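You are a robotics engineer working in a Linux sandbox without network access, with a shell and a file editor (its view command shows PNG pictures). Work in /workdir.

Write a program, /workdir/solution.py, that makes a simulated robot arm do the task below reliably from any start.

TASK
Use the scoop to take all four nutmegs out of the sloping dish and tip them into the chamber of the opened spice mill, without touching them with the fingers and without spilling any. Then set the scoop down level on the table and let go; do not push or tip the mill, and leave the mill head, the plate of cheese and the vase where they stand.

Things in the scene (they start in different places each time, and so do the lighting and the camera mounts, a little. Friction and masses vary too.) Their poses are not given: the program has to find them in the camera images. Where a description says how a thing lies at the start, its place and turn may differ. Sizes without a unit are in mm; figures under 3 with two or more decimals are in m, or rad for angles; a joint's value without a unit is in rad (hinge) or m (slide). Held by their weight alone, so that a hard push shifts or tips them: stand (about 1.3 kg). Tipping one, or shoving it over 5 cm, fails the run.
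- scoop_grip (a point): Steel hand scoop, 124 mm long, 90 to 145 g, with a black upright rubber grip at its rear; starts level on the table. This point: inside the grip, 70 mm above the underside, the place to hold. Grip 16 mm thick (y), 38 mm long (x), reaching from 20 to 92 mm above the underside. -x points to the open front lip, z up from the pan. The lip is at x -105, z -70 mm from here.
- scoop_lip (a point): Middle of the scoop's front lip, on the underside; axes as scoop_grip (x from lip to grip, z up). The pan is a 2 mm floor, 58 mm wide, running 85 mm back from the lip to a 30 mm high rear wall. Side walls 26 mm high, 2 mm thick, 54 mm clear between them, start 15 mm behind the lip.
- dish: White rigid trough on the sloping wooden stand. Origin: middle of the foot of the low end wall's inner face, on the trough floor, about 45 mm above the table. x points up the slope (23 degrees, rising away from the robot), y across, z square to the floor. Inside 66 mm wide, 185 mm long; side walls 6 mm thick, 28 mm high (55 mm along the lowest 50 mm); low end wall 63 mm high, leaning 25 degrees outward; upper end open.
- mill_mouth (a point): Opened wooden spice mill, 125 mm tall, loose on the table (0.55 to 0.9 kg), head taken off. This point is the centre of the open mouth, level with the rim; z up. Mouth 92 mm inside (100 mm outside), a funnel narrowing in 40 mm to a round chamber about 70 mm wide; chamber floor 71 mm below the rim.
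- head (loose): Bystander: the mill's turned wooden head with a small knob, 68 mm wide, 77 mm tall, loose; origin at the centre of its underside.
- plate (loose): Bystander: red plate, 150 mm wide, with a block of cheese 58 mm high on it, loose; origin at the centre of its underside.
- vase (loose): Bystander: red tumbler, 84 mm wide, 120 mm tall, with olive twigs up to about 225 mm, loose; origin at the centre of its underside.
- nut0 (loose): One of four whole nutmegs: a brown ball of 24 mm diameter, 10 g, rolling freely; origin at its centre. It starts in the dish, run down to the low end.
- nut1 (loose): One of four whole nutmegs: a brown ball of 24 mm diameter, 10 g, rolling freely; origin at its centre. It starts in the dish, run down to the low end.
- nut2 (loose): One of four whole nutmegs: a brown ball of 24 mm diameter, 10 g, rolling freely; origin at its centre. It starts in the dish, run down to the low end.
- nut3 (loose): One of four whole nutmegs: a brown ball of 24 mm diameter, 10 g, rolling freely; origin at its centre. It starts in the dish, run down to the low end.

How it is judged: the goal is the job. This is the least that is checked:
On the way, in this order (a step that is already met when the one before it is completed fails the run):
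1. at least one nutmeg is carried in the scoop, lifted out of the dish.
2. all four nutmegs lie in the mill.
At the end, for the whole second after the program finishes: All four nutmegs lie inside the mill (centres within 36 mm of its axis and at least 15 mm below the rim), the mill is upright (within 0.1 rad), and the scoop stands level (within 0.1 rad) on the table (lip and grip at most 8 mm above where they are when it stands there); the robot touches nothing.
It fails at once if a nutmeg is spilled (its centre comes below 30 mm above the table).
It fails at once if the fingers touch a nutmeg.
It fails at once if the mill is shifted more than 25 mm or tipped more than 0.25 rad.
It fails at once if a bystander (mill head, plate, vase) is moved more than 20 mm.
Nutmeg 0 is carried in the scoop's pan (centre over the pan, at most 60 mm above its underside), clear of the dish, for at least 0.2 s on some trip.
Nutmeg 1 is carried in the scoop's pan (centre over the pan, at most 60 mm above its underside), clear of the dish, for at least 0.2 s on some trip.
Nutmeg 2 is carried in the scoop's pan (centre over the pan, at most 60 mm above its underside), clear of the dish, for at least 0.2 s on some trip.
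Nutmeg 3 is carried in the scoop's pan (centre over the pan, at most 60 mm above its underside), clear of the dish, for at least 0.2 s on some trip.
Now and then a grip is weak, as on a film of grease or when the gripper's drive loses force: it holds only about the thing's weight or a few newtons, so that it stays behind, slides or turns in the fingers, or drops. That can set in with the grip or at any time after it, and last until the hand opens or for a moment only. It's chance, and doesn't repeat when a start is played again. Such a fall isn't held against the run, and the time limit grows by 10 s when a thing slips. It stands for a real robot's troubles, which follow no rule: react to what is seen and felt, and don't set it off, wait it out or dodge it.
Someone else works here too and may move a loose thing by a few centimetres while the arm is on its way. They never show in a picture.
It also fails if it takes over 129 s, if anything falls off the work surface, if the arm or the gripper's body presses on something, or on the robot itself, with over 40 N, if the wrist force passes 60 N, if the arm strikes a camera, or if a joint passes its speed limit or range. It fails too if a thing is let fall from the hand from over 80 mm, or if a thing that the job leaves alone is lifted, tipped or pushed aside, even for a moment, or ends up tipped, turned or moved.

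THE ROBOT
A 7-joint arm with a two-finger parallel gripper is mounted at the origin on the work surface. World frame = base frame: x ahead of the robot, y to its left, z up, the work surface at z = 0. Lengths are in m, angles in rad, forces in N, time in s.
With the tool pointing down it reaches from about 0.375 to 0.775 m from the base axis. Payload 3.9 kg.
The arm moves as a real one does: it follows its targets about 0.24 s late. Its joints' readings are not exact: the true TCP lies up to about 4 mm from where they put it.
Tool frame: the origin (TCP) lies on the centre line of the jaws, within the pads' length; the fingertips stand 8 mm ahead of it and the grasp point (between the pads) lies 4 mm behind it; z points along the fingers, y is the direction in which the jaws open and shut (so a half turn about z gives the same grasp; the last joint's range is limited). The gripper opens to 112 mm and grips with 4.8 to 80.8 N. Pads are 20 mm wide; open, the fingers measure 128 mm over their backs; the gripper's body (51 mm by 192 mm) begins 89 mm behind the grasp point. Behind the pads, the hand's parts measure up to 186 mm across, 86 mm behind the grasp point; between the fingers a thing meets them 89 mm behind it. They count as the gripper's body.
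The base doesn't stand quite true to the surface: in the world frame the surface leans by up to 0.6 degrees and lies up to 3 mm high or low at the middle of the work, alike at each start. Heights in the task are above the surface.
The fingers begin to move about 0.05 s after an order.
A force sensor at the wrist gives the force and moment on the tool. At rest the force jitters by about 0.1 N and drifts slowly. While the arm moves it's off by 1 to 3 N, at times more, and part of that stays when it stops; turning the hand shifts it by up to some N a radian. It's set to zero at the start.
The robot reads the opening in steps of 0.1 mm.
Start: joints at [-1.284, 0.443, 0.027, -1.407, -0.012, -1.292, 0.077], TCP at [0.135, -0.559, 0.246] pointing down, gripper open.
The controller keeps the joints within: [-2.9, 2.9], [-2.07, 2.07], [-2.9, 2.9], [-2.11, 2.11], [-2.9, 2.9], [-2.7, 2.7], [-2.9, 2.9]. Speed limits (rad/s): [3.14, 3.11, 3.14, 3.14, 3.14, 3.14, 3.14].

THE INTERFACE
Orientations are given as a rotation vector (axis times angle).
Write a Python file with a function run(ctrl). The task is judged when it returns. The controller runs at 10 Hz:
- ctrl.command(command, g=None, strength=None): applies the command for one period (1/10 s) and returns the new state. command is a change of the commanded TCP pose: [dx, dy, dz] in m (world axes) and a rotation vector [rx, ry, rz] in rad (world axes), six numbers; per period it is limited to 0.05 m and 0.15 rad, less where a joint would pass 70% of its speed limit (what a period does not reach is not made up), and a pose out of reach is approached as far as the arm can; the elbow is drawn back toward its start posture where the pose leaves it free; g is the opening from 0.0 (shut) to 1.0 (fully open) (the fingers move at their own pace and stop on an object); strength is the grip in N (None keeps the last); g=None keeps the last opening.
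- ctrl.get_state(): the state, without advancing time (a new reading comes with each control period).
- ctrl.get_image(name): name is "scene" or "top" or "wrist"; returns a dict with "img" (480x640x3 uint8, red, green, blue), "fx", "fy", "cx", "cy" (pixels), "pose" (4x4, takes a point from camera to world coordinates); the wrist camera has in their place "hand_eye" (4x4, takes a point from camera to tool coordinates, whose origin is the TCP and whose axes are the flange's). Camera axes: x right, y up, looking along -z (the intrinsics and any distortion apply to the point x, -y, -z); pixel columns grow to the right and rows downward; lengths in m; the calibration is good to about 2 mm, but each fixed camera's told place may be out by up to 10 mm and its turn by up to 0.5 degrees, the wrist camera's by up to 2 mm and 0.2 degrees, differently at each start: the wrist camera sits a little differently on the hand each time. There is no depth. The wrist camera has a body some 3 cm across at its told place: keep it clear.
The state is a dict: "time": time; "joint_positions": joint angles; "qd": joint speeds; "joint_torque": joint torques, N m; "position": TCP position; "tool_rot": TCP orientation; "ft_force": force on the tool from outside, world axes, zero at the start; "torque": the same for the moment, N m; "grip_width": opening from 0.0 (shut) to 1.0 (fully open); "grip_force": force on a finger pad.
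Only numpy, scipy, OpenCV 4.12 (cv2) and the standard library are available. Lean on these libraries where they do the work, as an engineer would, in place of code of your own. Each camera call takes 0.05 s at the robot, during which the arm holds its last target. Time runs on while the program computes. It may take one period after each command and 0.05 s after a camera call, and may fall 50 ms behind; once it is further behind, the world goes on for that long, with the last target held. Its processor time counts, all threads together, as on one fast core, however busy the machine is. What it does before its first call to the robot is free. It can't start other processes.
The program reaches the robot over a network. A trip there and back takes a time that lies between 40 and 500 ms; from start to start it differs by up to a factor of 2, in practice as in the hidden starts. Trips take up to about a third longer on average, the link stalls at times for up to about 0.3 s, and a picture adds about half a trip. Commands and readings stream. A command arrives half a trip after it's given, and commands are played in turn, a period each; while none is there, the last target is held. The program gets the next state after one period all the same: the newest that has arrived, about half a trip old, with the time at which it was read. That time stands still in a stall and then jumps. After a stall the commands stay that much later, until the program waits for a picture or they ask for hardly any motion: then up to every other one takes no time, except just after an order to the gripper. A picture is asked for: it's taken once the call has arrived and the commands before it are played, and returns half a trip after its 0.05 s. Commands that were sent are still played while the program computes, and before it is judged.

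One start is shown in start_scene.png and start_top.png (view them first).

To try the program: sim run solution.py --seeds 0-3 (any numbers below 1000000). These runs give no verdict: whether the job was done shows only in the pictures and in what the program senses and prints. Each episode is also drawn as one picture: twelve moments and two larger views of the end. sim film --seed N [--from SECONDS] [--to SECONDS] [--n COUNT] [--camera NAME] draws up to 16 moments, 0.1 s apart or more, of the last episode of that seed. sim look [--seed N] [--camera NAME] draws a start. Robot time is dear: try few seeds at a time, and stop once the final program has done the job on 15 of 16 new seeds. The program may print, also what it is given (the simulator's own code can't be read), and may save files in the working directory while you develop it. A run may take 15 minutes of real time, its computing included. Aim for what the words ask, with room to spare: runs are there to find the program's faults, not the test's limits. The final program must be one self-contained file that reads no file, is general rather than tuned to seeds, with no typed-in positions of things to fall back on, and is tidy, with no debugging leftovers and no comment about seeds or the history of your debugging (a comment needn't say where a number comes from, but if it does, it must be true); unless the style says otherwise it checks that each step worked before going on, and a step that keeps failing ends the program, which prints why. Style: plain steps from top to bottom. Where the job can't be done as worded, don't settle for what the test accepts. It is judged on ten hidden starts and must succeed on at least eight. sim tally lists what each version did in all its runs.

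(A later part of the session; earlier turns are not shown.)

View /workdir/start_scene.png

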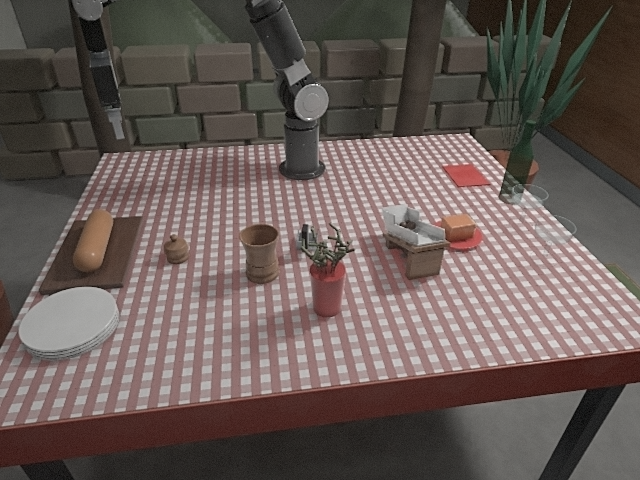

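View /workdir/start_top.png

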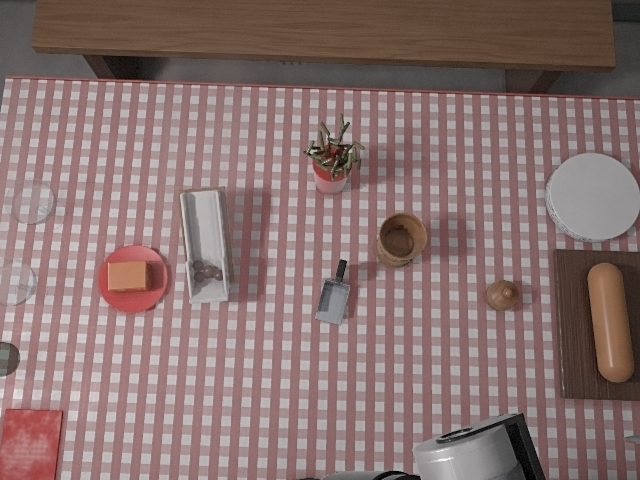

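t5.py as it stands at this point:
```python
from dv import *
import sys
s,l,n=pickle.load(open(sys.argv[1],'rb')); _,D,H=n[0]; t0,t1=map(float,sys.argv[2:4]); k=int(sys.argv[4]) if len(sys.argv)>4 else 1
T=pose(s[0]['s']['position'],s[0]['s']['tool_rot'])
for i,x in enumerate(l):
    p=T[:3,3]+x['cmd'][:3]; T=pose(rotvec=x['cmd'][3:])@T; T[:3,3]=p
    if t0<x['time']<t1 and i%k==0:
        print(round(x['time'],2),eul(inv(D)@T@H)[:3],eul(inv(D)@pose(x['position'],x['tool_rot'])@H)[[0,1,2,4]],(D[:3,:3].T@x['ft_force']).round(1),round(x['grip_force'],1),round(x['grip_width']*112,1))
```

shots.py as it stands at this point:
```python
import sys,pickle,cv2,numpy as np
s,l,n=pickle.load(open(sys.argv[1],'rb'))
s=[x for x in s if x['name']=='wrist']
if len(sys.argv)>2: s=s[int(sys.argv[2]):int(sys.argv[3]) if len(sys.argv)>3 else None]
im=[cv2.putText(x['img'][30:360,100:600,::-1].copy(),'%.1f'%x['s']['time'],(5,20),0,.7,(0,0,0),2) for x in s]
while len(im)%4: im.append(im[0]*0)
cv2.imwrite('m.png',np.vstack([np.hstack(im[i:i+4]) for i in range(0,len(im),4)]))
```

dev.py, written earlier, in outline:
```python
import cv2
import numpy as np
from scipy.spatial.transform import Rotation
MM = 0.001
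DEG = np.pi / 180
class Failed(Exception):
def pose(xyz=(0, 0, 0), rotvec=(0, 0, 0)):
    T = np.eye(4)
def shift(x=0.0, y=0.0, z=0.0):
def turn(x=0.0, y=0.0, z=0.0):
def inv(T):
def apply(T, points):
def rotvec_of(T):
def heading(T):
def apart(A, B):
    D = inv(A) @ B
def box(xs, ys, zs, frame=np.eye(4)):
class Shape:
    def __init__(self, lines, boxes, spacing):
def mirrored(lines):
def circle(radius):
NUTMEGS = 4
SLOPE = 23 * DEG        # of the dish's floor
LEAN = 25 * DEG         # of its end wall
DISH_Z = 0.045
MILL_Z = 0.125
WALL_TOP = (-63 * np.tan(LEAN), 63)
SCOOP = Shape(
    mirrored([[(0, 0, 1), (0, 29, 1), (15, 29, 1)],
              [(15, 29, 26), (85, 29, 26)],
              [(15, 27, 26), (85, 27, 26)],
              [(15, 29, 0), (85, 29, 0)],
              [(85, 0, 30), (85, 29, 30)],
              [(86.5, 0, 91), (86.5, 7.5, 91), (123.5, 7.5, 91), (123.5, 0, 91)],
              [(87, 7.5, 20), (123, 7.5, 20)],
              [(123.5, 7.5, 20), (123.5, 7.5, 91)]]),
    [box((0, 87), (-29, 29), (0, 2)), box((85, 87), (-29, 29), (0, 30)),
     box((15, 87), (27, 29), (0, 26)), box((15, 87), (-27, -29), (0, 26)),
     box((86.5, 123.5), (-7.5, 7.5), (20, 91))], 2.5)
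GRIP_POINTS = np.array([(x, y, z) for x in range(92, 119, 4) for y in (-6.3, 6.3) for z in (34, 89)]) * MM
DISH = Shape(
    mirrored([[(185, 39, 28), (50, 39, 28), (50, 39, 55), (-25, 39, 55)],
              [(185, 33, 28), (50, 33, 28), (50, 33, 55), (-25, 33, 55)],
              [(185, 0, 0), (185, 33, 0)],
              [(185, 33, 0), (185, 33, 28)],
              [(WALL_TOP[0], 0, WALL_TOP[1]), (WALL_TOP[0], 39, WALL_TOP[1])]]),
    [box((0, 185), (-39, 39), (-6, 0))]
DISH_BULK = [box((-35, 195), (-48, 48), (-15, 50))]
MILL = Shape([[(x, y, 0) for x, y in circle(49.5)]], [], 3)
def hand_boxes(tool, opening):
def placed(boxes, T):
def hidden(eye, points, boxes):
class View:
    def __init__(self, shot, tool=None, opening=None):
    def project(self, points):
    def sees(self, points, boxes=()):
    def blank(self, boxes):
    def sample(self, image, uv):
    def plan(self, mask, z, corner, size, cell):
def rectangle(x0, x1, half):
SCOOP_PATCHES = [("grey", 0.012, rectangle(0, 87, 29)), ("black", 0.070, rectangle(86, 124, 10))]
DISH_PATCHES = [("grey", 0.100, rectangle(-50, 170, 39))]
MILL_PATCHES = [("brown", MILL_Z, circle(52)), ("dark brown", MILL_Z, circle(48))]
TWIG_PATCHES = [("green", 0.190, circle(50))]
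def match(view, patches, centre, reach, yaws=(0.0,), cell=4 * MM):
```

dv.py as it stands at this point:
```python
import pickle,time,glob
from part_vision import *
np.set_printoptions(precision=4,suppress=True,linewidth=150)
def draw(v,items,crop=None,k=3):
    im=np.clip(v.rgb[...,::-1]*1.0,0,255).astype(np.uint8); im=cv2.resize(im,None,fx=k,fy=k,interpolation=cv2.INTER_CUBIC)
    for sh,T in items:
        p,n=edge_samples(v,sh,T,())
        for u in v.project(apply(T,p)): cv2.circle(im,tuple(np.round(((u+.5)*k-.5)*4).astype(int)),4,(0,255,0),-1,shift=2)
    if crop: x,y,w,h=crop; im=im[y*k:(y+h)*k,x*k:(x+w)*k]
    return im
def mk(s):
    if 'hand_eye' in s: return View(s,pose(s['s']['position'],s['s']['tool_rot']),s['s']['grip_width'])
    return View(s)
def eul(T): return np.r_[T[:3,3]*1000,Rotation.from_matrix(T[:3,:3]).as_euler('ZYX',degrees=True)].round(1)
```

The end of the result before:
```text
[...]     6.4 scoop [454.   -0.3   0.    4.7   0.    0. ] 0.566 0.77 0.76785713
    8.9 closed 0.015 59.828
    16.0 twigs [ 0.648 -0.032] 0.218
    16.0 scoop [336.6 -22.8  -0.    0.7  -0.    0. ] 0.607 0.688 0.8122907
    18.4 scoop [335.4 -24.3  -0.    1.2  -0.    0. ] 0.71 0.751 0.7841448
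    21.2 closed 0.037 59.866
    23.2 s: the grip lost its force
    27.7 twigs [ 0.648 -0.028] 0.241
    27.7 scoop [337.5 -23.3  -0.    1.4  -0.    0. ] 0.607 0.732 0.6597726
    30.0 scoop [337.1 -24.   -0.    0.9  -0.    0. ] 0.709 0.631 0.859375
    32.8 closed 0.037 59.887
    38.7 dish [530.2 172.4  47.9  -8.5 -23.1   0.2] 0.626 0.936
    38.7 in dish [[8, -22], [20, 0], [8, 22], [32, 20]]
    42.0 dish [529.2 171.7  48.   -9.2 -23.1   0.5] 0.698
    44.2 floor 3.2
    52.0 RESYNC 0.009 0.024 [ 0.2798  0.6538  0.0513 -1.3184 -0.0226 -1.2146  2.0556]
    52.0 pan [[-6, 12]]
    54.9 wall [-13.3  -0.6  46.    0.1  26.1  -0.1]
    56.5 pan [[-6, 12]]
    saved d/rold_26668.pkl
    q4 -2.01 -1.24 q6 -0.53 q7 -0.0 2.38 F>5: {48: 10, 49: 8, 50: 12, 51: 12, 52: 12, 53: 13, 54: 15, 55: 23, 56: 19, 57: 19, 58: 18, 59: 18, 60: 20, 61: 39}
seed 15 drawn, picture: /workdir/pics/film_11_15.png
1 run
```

```bash
cd /workdir; python3 t5.py d/rold_26668.pkl 42 53 2; python3 t5.py d/rold_26668.pkl 22 25 2; python3 shots.py d/rold_26668.pkl 4
```

View /workdir/m.png

```text
42.11 [70.8  1.6 35.1] [71.9 -1.1 36.5 -2. ] [-0.4 -0.1 -0.7] 59.9 37.5
42.25 [70.6  1.2 27.3] [71.4 -0.1 36.6 -2. ] [-0.2 -0.1 -0.6] 59.9 37.5
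42.45 [70.4  0.8 18. ] [70.9  0.9 36.8 -2. ] [-0.1 -0.  -0.5] 59.9 37.5
42.67 [70.2  0.4  8.7] [71.   1.4 36.1 -2. ] [-0.3  0.2 -0.4] 59.9 37.5
42.91 [70.1  0.1  1. ] [71.5  1.7 31.5 -2.1] [-0.1 -0.  -0.5] 59.9 37.5
43.06 [70.1 -0.  -0.2] [71.   2.2 25.9 -2.1] [-0.4 -0.2 -0.3] 59.9 37.5
43.21 [70.1 -0.  -0.2] [70.   2.6 19.3 -2. ] [-0.6 -0.1 -0.5] 59.9 37.5
43.51 [70.1 -0.  -0.2] [69.9  0.8  6.6 -2. ] [-0.2 -0.3 -0.8] 59.9 37.5
43.67 [70.1 -0.  -0.2] [70.2 -0.1  2.4 -2. ] [-0.4  0.  -0.7] 59.9 37.5
43.89 [70.1 -0.  -0.5] [70.3 -0.7  0.6 -2. ] [-0.2  0.1 -0.7] 59.9 37.5
44.05 [70.1 -0.  -1. ] [70.5 -1.2  0.2 -2. ] [-0.3  1.4 -0.3] 59.9 37.5
44.23 [70.1 -0.   7. ] [70.5 -1.5 -0.2 -2. ] [-0.5  3.9  1. ] 59.9 37.5
44.49 [70.1 -0.   7. ] [70.1 -1.7 -0.3 -2. ] [ 1.1  3.3 -0.4] 59.8 37.5
44.69 [69.9 -0.   6.9] [69.4 -1.5 -0.5 -1.9] [-0.   1.7 -0.4] 59.9 37.5
44.85 [68.3 -0.   6.6] [69.7 -1.4 -0.6 -1.9] [-0.2  0.4 -0.8] 59.9 37.5
45.11 [65.3 -0.   5.9] [67.9 -1.4  2.4 -1.7] [-0.2 -0.1 -0.8] 59.9 37.5
45.31 [61.3 -0.   5. ] [69.7 -0.7  6.1 -1.9] [-0.2 -0.2 -0.6] 59.9 37.5
45.45 [56.6 -0.   3.9] [70.  -0.4  7.1 -2. ] [-0.1 -0.3 -0.4] 59.9 37.5
45.68 [51.7 -0.   2.8] [70.   0.   8.  -2.1] [ 0.3  0.2 -0.4] 59.9 37.5
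45.86 [46.9 -0.   1.7] [66.2 -0.5  7.  -2. ] [ 0.1 -0.1 -0.5] 59.9 37.5
46.1 [42.  -0.   1.5] [60.7 -0.2  5.5 -2. ] [ 0.1  0.2 -0.5] 59.9 37.5
46.27 [37.1 -0.   1.5] [56.6  0.   4.5 -2. ] [-0.3  0.2 -0.6] 59.9 37.5
46.51 [32.3 -0.   1.5] [50.5  0.4  3.2 -1.9] [-0.2  0.3 -0.9] 59.9 37.5
46.69 [27.4 -0.   1.5] [46.4 -0.1  2.4 -2. ] [-0.2  0.2 -0.5] 59.9 37.5
46.87 [22.5 -0.   1.5] [42.3 -0.2  2.1 -2. ] [ 0.2  0.1 -0.7] 59.8 37.5
47.08 [17.8 -0.   1.5] [37.3 -0.4  2.1 -2. ] [ 0.7 -0.2 -1.1] 59.8 37.5
47.27 [13.8 -0.   1.5] [32.3 -0.5  2.  -2. ] [ 0.1 -0.5 -1. ] 59.8 37.5
47.51 [10.8 -0.   1.5] [26.6 -0.3  2.1 -2. ] [-0.3  0.2 -0.8] 59.9 37.5
47.71 [ 9.3 -0.   1.5] [22.3  0.   2.1 -2. ] [ 0.9  0.3 -0.7] 59.8 37.5
47.83 [ 9.  -0.   1.6] [19.2 -0.2  2.1 -2. ] [ 0.7  0.2 -0.5] 59.8 37.5
48.02 [ 8.3 -0.   2.9] [18.3  0.3  2.3 -2.3] [7.7 0.  0.5] 59.8 37.4
48.28 [ 6.9 -0.   5.2] [16.7  0.7  2.6 -2.5] [9.5 0.2 0.1] 59.7 37.4
48.5 [ 5.1 -0.   8.3] [15.   0.6  2.6 -2.5] [9.6 0.2 0.7] 59.8 37.4
48.69 [ 3.  -0.  11.9] [14.9  0.7  2.7 -2.5] [ 8.7  0.2 -0. ] 59.8 37.4
48.86 [ 0.9 -0.  15.5] [13.2 -0.3  3.4 -2.2] [8.7 1.6 0.2] 59.8 37.4
49.06 [-1.2 -0.  19.1] [10.1 -0.5  5.5 -1. ] [ 7.4  0.9 -0.9] 59.7 37.4
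49.28 [-3.3 -0.  22.7] [ 9.2 -0.4  9.6  0.7] [ 8.3  0.7 -0.5] 59.8 37.4
49.47 [-5.5 -0.  26.4] [ 8.4 -0.3 14.8  2.4] [5.9 0.9 0.2] 59.8 37.4
49.71 [-7.6 -0.  30. ] [ 6.6 -0.2 19.8  5. ] [6.5 0.8 1.2] 59.8 37.5
49.88 [-9.7 -0.  33.6] [ 5.3 -0.1 22.7  7. ] [7.  1.3 1.7] 59.8 37.5
50.09 [-11.8  -0.   37.2] [ 3.3 -0.1 26.4  9.7] [7.8 1.6 2.7] 59.8 37.5
50.31 [-13.6  -0.   40.3] [ 1.2 -0.4 30.1 12.5] [8.5 1.1 2.5] 59.8 37.5
50.5 [-14.9  -0.   42.6] [-0.1 -0.8 33.  15. ] [9.8 0.5 1.7] 59.8 37.5
50.65 [-15.7  -0.   43.8] [-1.5 -1.2 35.5 17. ] [10.  -0.2  1.9] 59.8 37.4
50.86 [-15.8  -0.   44. ] [-3.5 -1.3 38.7 19.8] [11.5  0.1  2.4] 59.9 37.4
51.02 [-15.8  -0.   44. ] [-4.8 -1.3 41.2 21.8] [11.9  0.3  3.1] 60.0 37.4
52.16 [-15.8  -0.   44. ] [-8.7 -1.4 46.1 25.7] [11.5  0.   4.7] 60.0 37.4
52.37 [-15.8  -0.   44. ] [-8.7 -1.4 46.1 25.7] [11.5  0.1  4.8] 60.0 37.4
52.56 [-16.  -0.  44.] [-8.7 -1.4 46.1 25.7] [11.5  0.   4.8] 60.0 37.4
52.75 [-16.4  -0.   44. ] [-8.8 -1.4 46.2 25.7] [11.4 -0.1  4.9] 60.0 37.4
52.92 [-16.8  -0.   44. ] [-8.8 -1.2 46.1 25.7] [11.5  0.   5. ] 60.0 37.4
22.22 [-158.2 -223.9   36.3] [-168.2 -224.6   20.8   23.2] [-0.7 -0.3 -1.1] 59.8 37.5
23.23 [-156.7 -223.8   39.9] [-157.8 -224.2   36.7   22.8] [0.4 0.  0.4] 10.5 37.8
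23.43 [-159.2 -223.9   33.8] [-158.  -224.2   36.9   22.8] [-0.2 -0.1 -0.4] 10.5 37.8
23.62 [-163.  -224.    25.1] [-158.  -224.2   36.9   22.8] [-0.2 -0.1 -0.4] 10.5 37.8
23.78 [-165.5 -224.    19.1] [-158.2 -224.2   37.5   22.9] [-0.8 -0.2 -0.7] 10.5 37.8
24.02 [-165.5 -224.    19.1] [-157.  -224.1   38.6   22.8] [-0.1 -0.1 -0.4] 10.5 37.8
24.12 [-165.5 -224.    19.1] [-154.8 -223.3   36.7   22.4] [0.2 0.1 1. ] 10.5 37.8
24.42 [-165.5 -224.    19.1] [-161.7 -223.9   23.9   22.6] [0.9 0.3 0.5] 10.5 37.8
24.62 [-165.5 -224.    19.1] [-164.4 -224.3   20.5   22.7] [1.3 0.2 0.3] 10.5 37.8
24.81 [-165.5 -224.    19.1] [-165.7 -224.5   20.1   22.8] [-0.  -0.1  0. ] 0.0 50.5
24.97 [-165.5 -224.    19.1] [-165.3 -224.4   19.8   22.8] [ 0.2 -0.   0.1] 0.0 69.9
```

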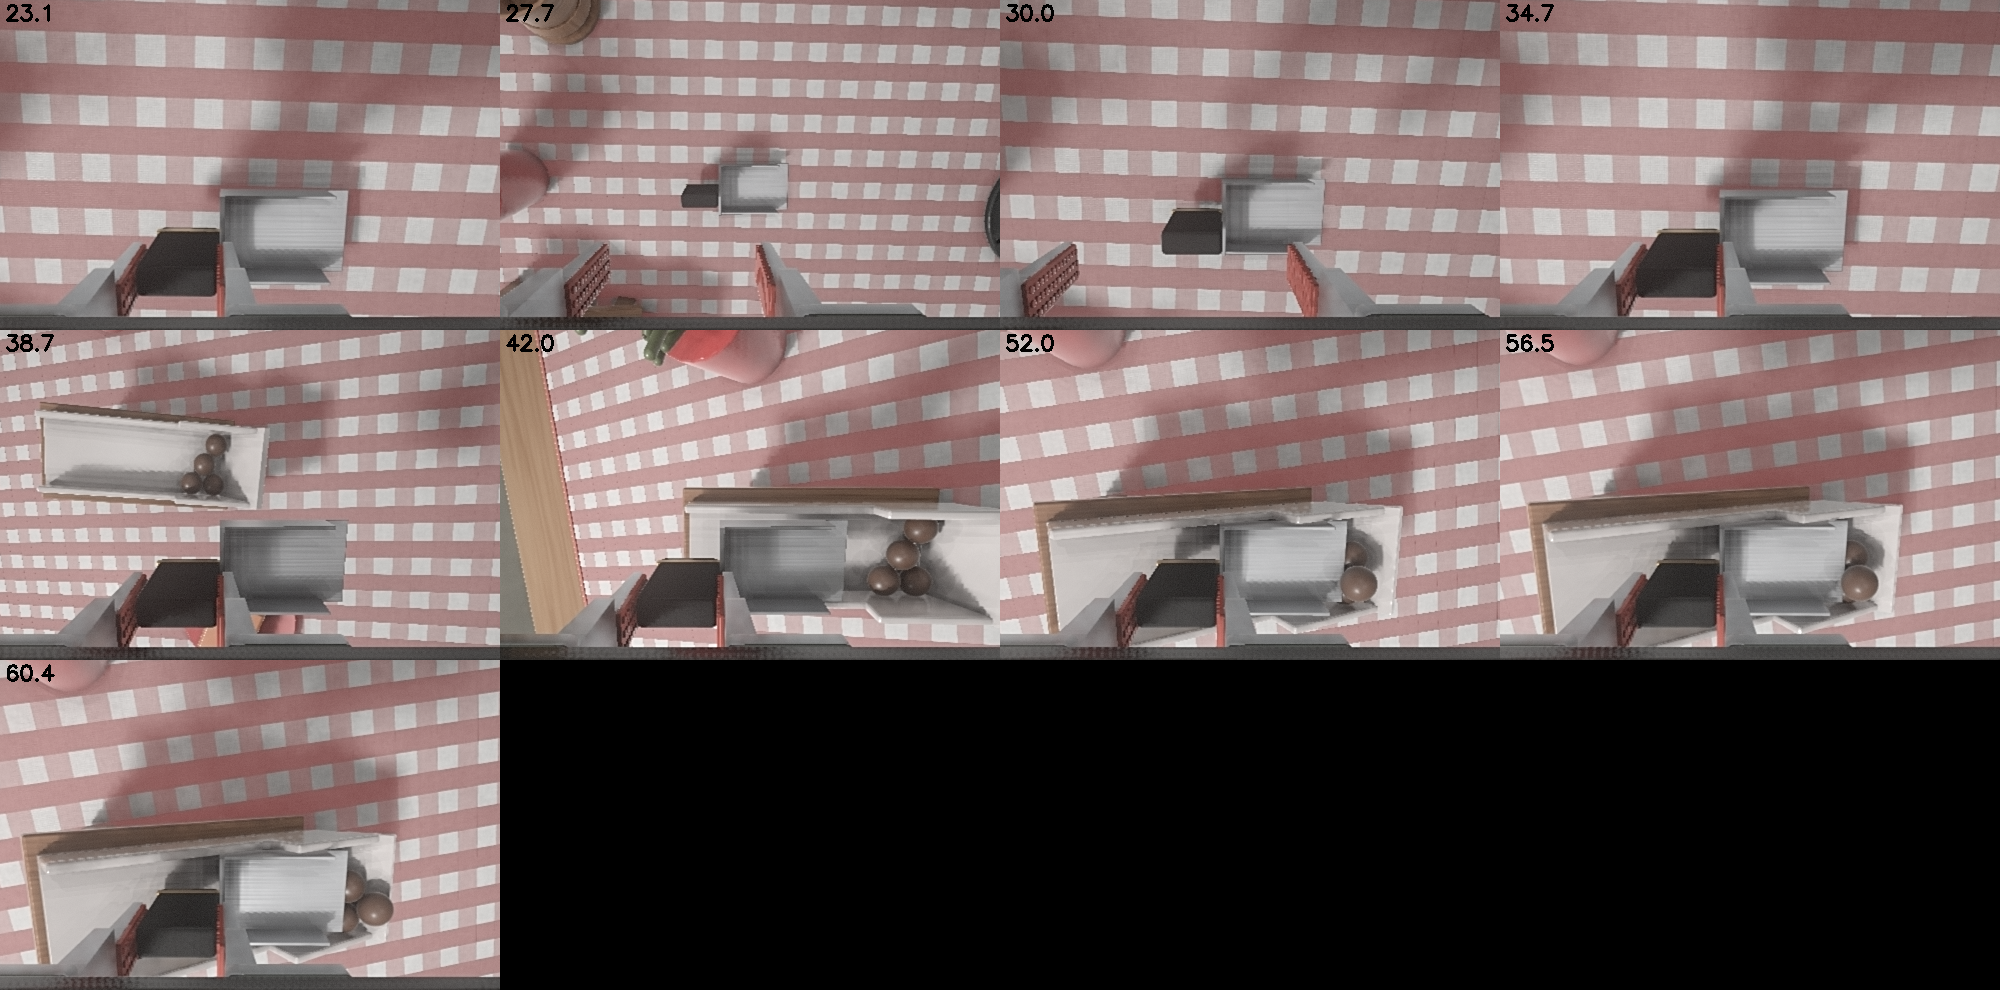

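```bash
cd /workdir; cat > t11.py <<'E'
from dev import *
from dv import mk,draw
import pickle
np.set_printoptions(precision=4,suppress=True,linewidth=170)
o=[]
for f in ('d/rold_26668.pkl','d/rv_26668.pkl','d/rv_26437.pkl'):
    s,l,n=pickle.load(open(f,'rb')); t,D,H=n[0]
    i=max(k for k,x in enumerate(s) if x['s']['time']<t); a,b=mk(s[i-1]),mk(s[i])
    bx=lambda v:placed(SCOOP.boxes,v.tool@H)
    D1,q=fit(a,DISH,D,(.005,.005,.005,.01,.01,.05),bx(a)); D1,q=fit(a,DISH,D1,(.005,.005,.005,.01,.01,.05),bx(a)); print(f,'side',eul(inv(D)@D1),q)
    for sp in ((.003,.003,.003,.005,.005,.02),(.003,.003,.001,.001,.001,.002),(.003,.003,.003,.02,.02,.02)):
        D2,q=fit(b,DISH,D1,sp,bx(b)); print('  hover',eul(inv(D)@D2),q)
        if len(o)<2: o.append(draw(b,[(DISH,D2),(SCOOP,b.tool@H)],(270,180,370,165),5))
cv2.imwrite('m.png',np.vstack(o))
E
python3 t11.py
```

View /workdir/m.png

```text
d/rold_26668.pkl side [ 0.8  0.8 -3.4  0.7  0.  -0.1] 0.930635838150289
  hover [-0.  -0.1 -3.2  0.   0.  -0. ] 0.7017543859649122
  hover [-0.  -0.8 -3.3  0.6  0.  -0.1] 0.6701754385964912
  hover [ 0.   0.2 -3.1 -0.   0.2  0.3] 0.6842105263157895
d/rv_26668.pkl side [ 0.6  1.   1.6  0.5 -0.1 -0. ] 0.9364161849710982
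  hover [ 0.1 -0.3  1.4  0.1 -0.1  0. ] 0.6857142857142857
  hover [ 0.1 -1.1  1.4  0.5 -0.1 -0. ] 0.7107142857142857
  hover [ 0.  -0.7  1.4  0.3 -0.   0.2] 0.7107142857142857
d/rv_26437.pkl side [ 0.7  0.7 -0.6  0.3  0.2  0.1] 0.928374655647383
  hover [ 0.   0.1 -0.4 -0.   0.1  0.1] 0.7711267605633803
  hover [-0.  -0.1 -0.4  0.2  0.2  0.1] 0.7684210526315789
  hover [-0.   0.4 -0.9 -0.1 -0.3  0.3] 0.7684210526315789
```

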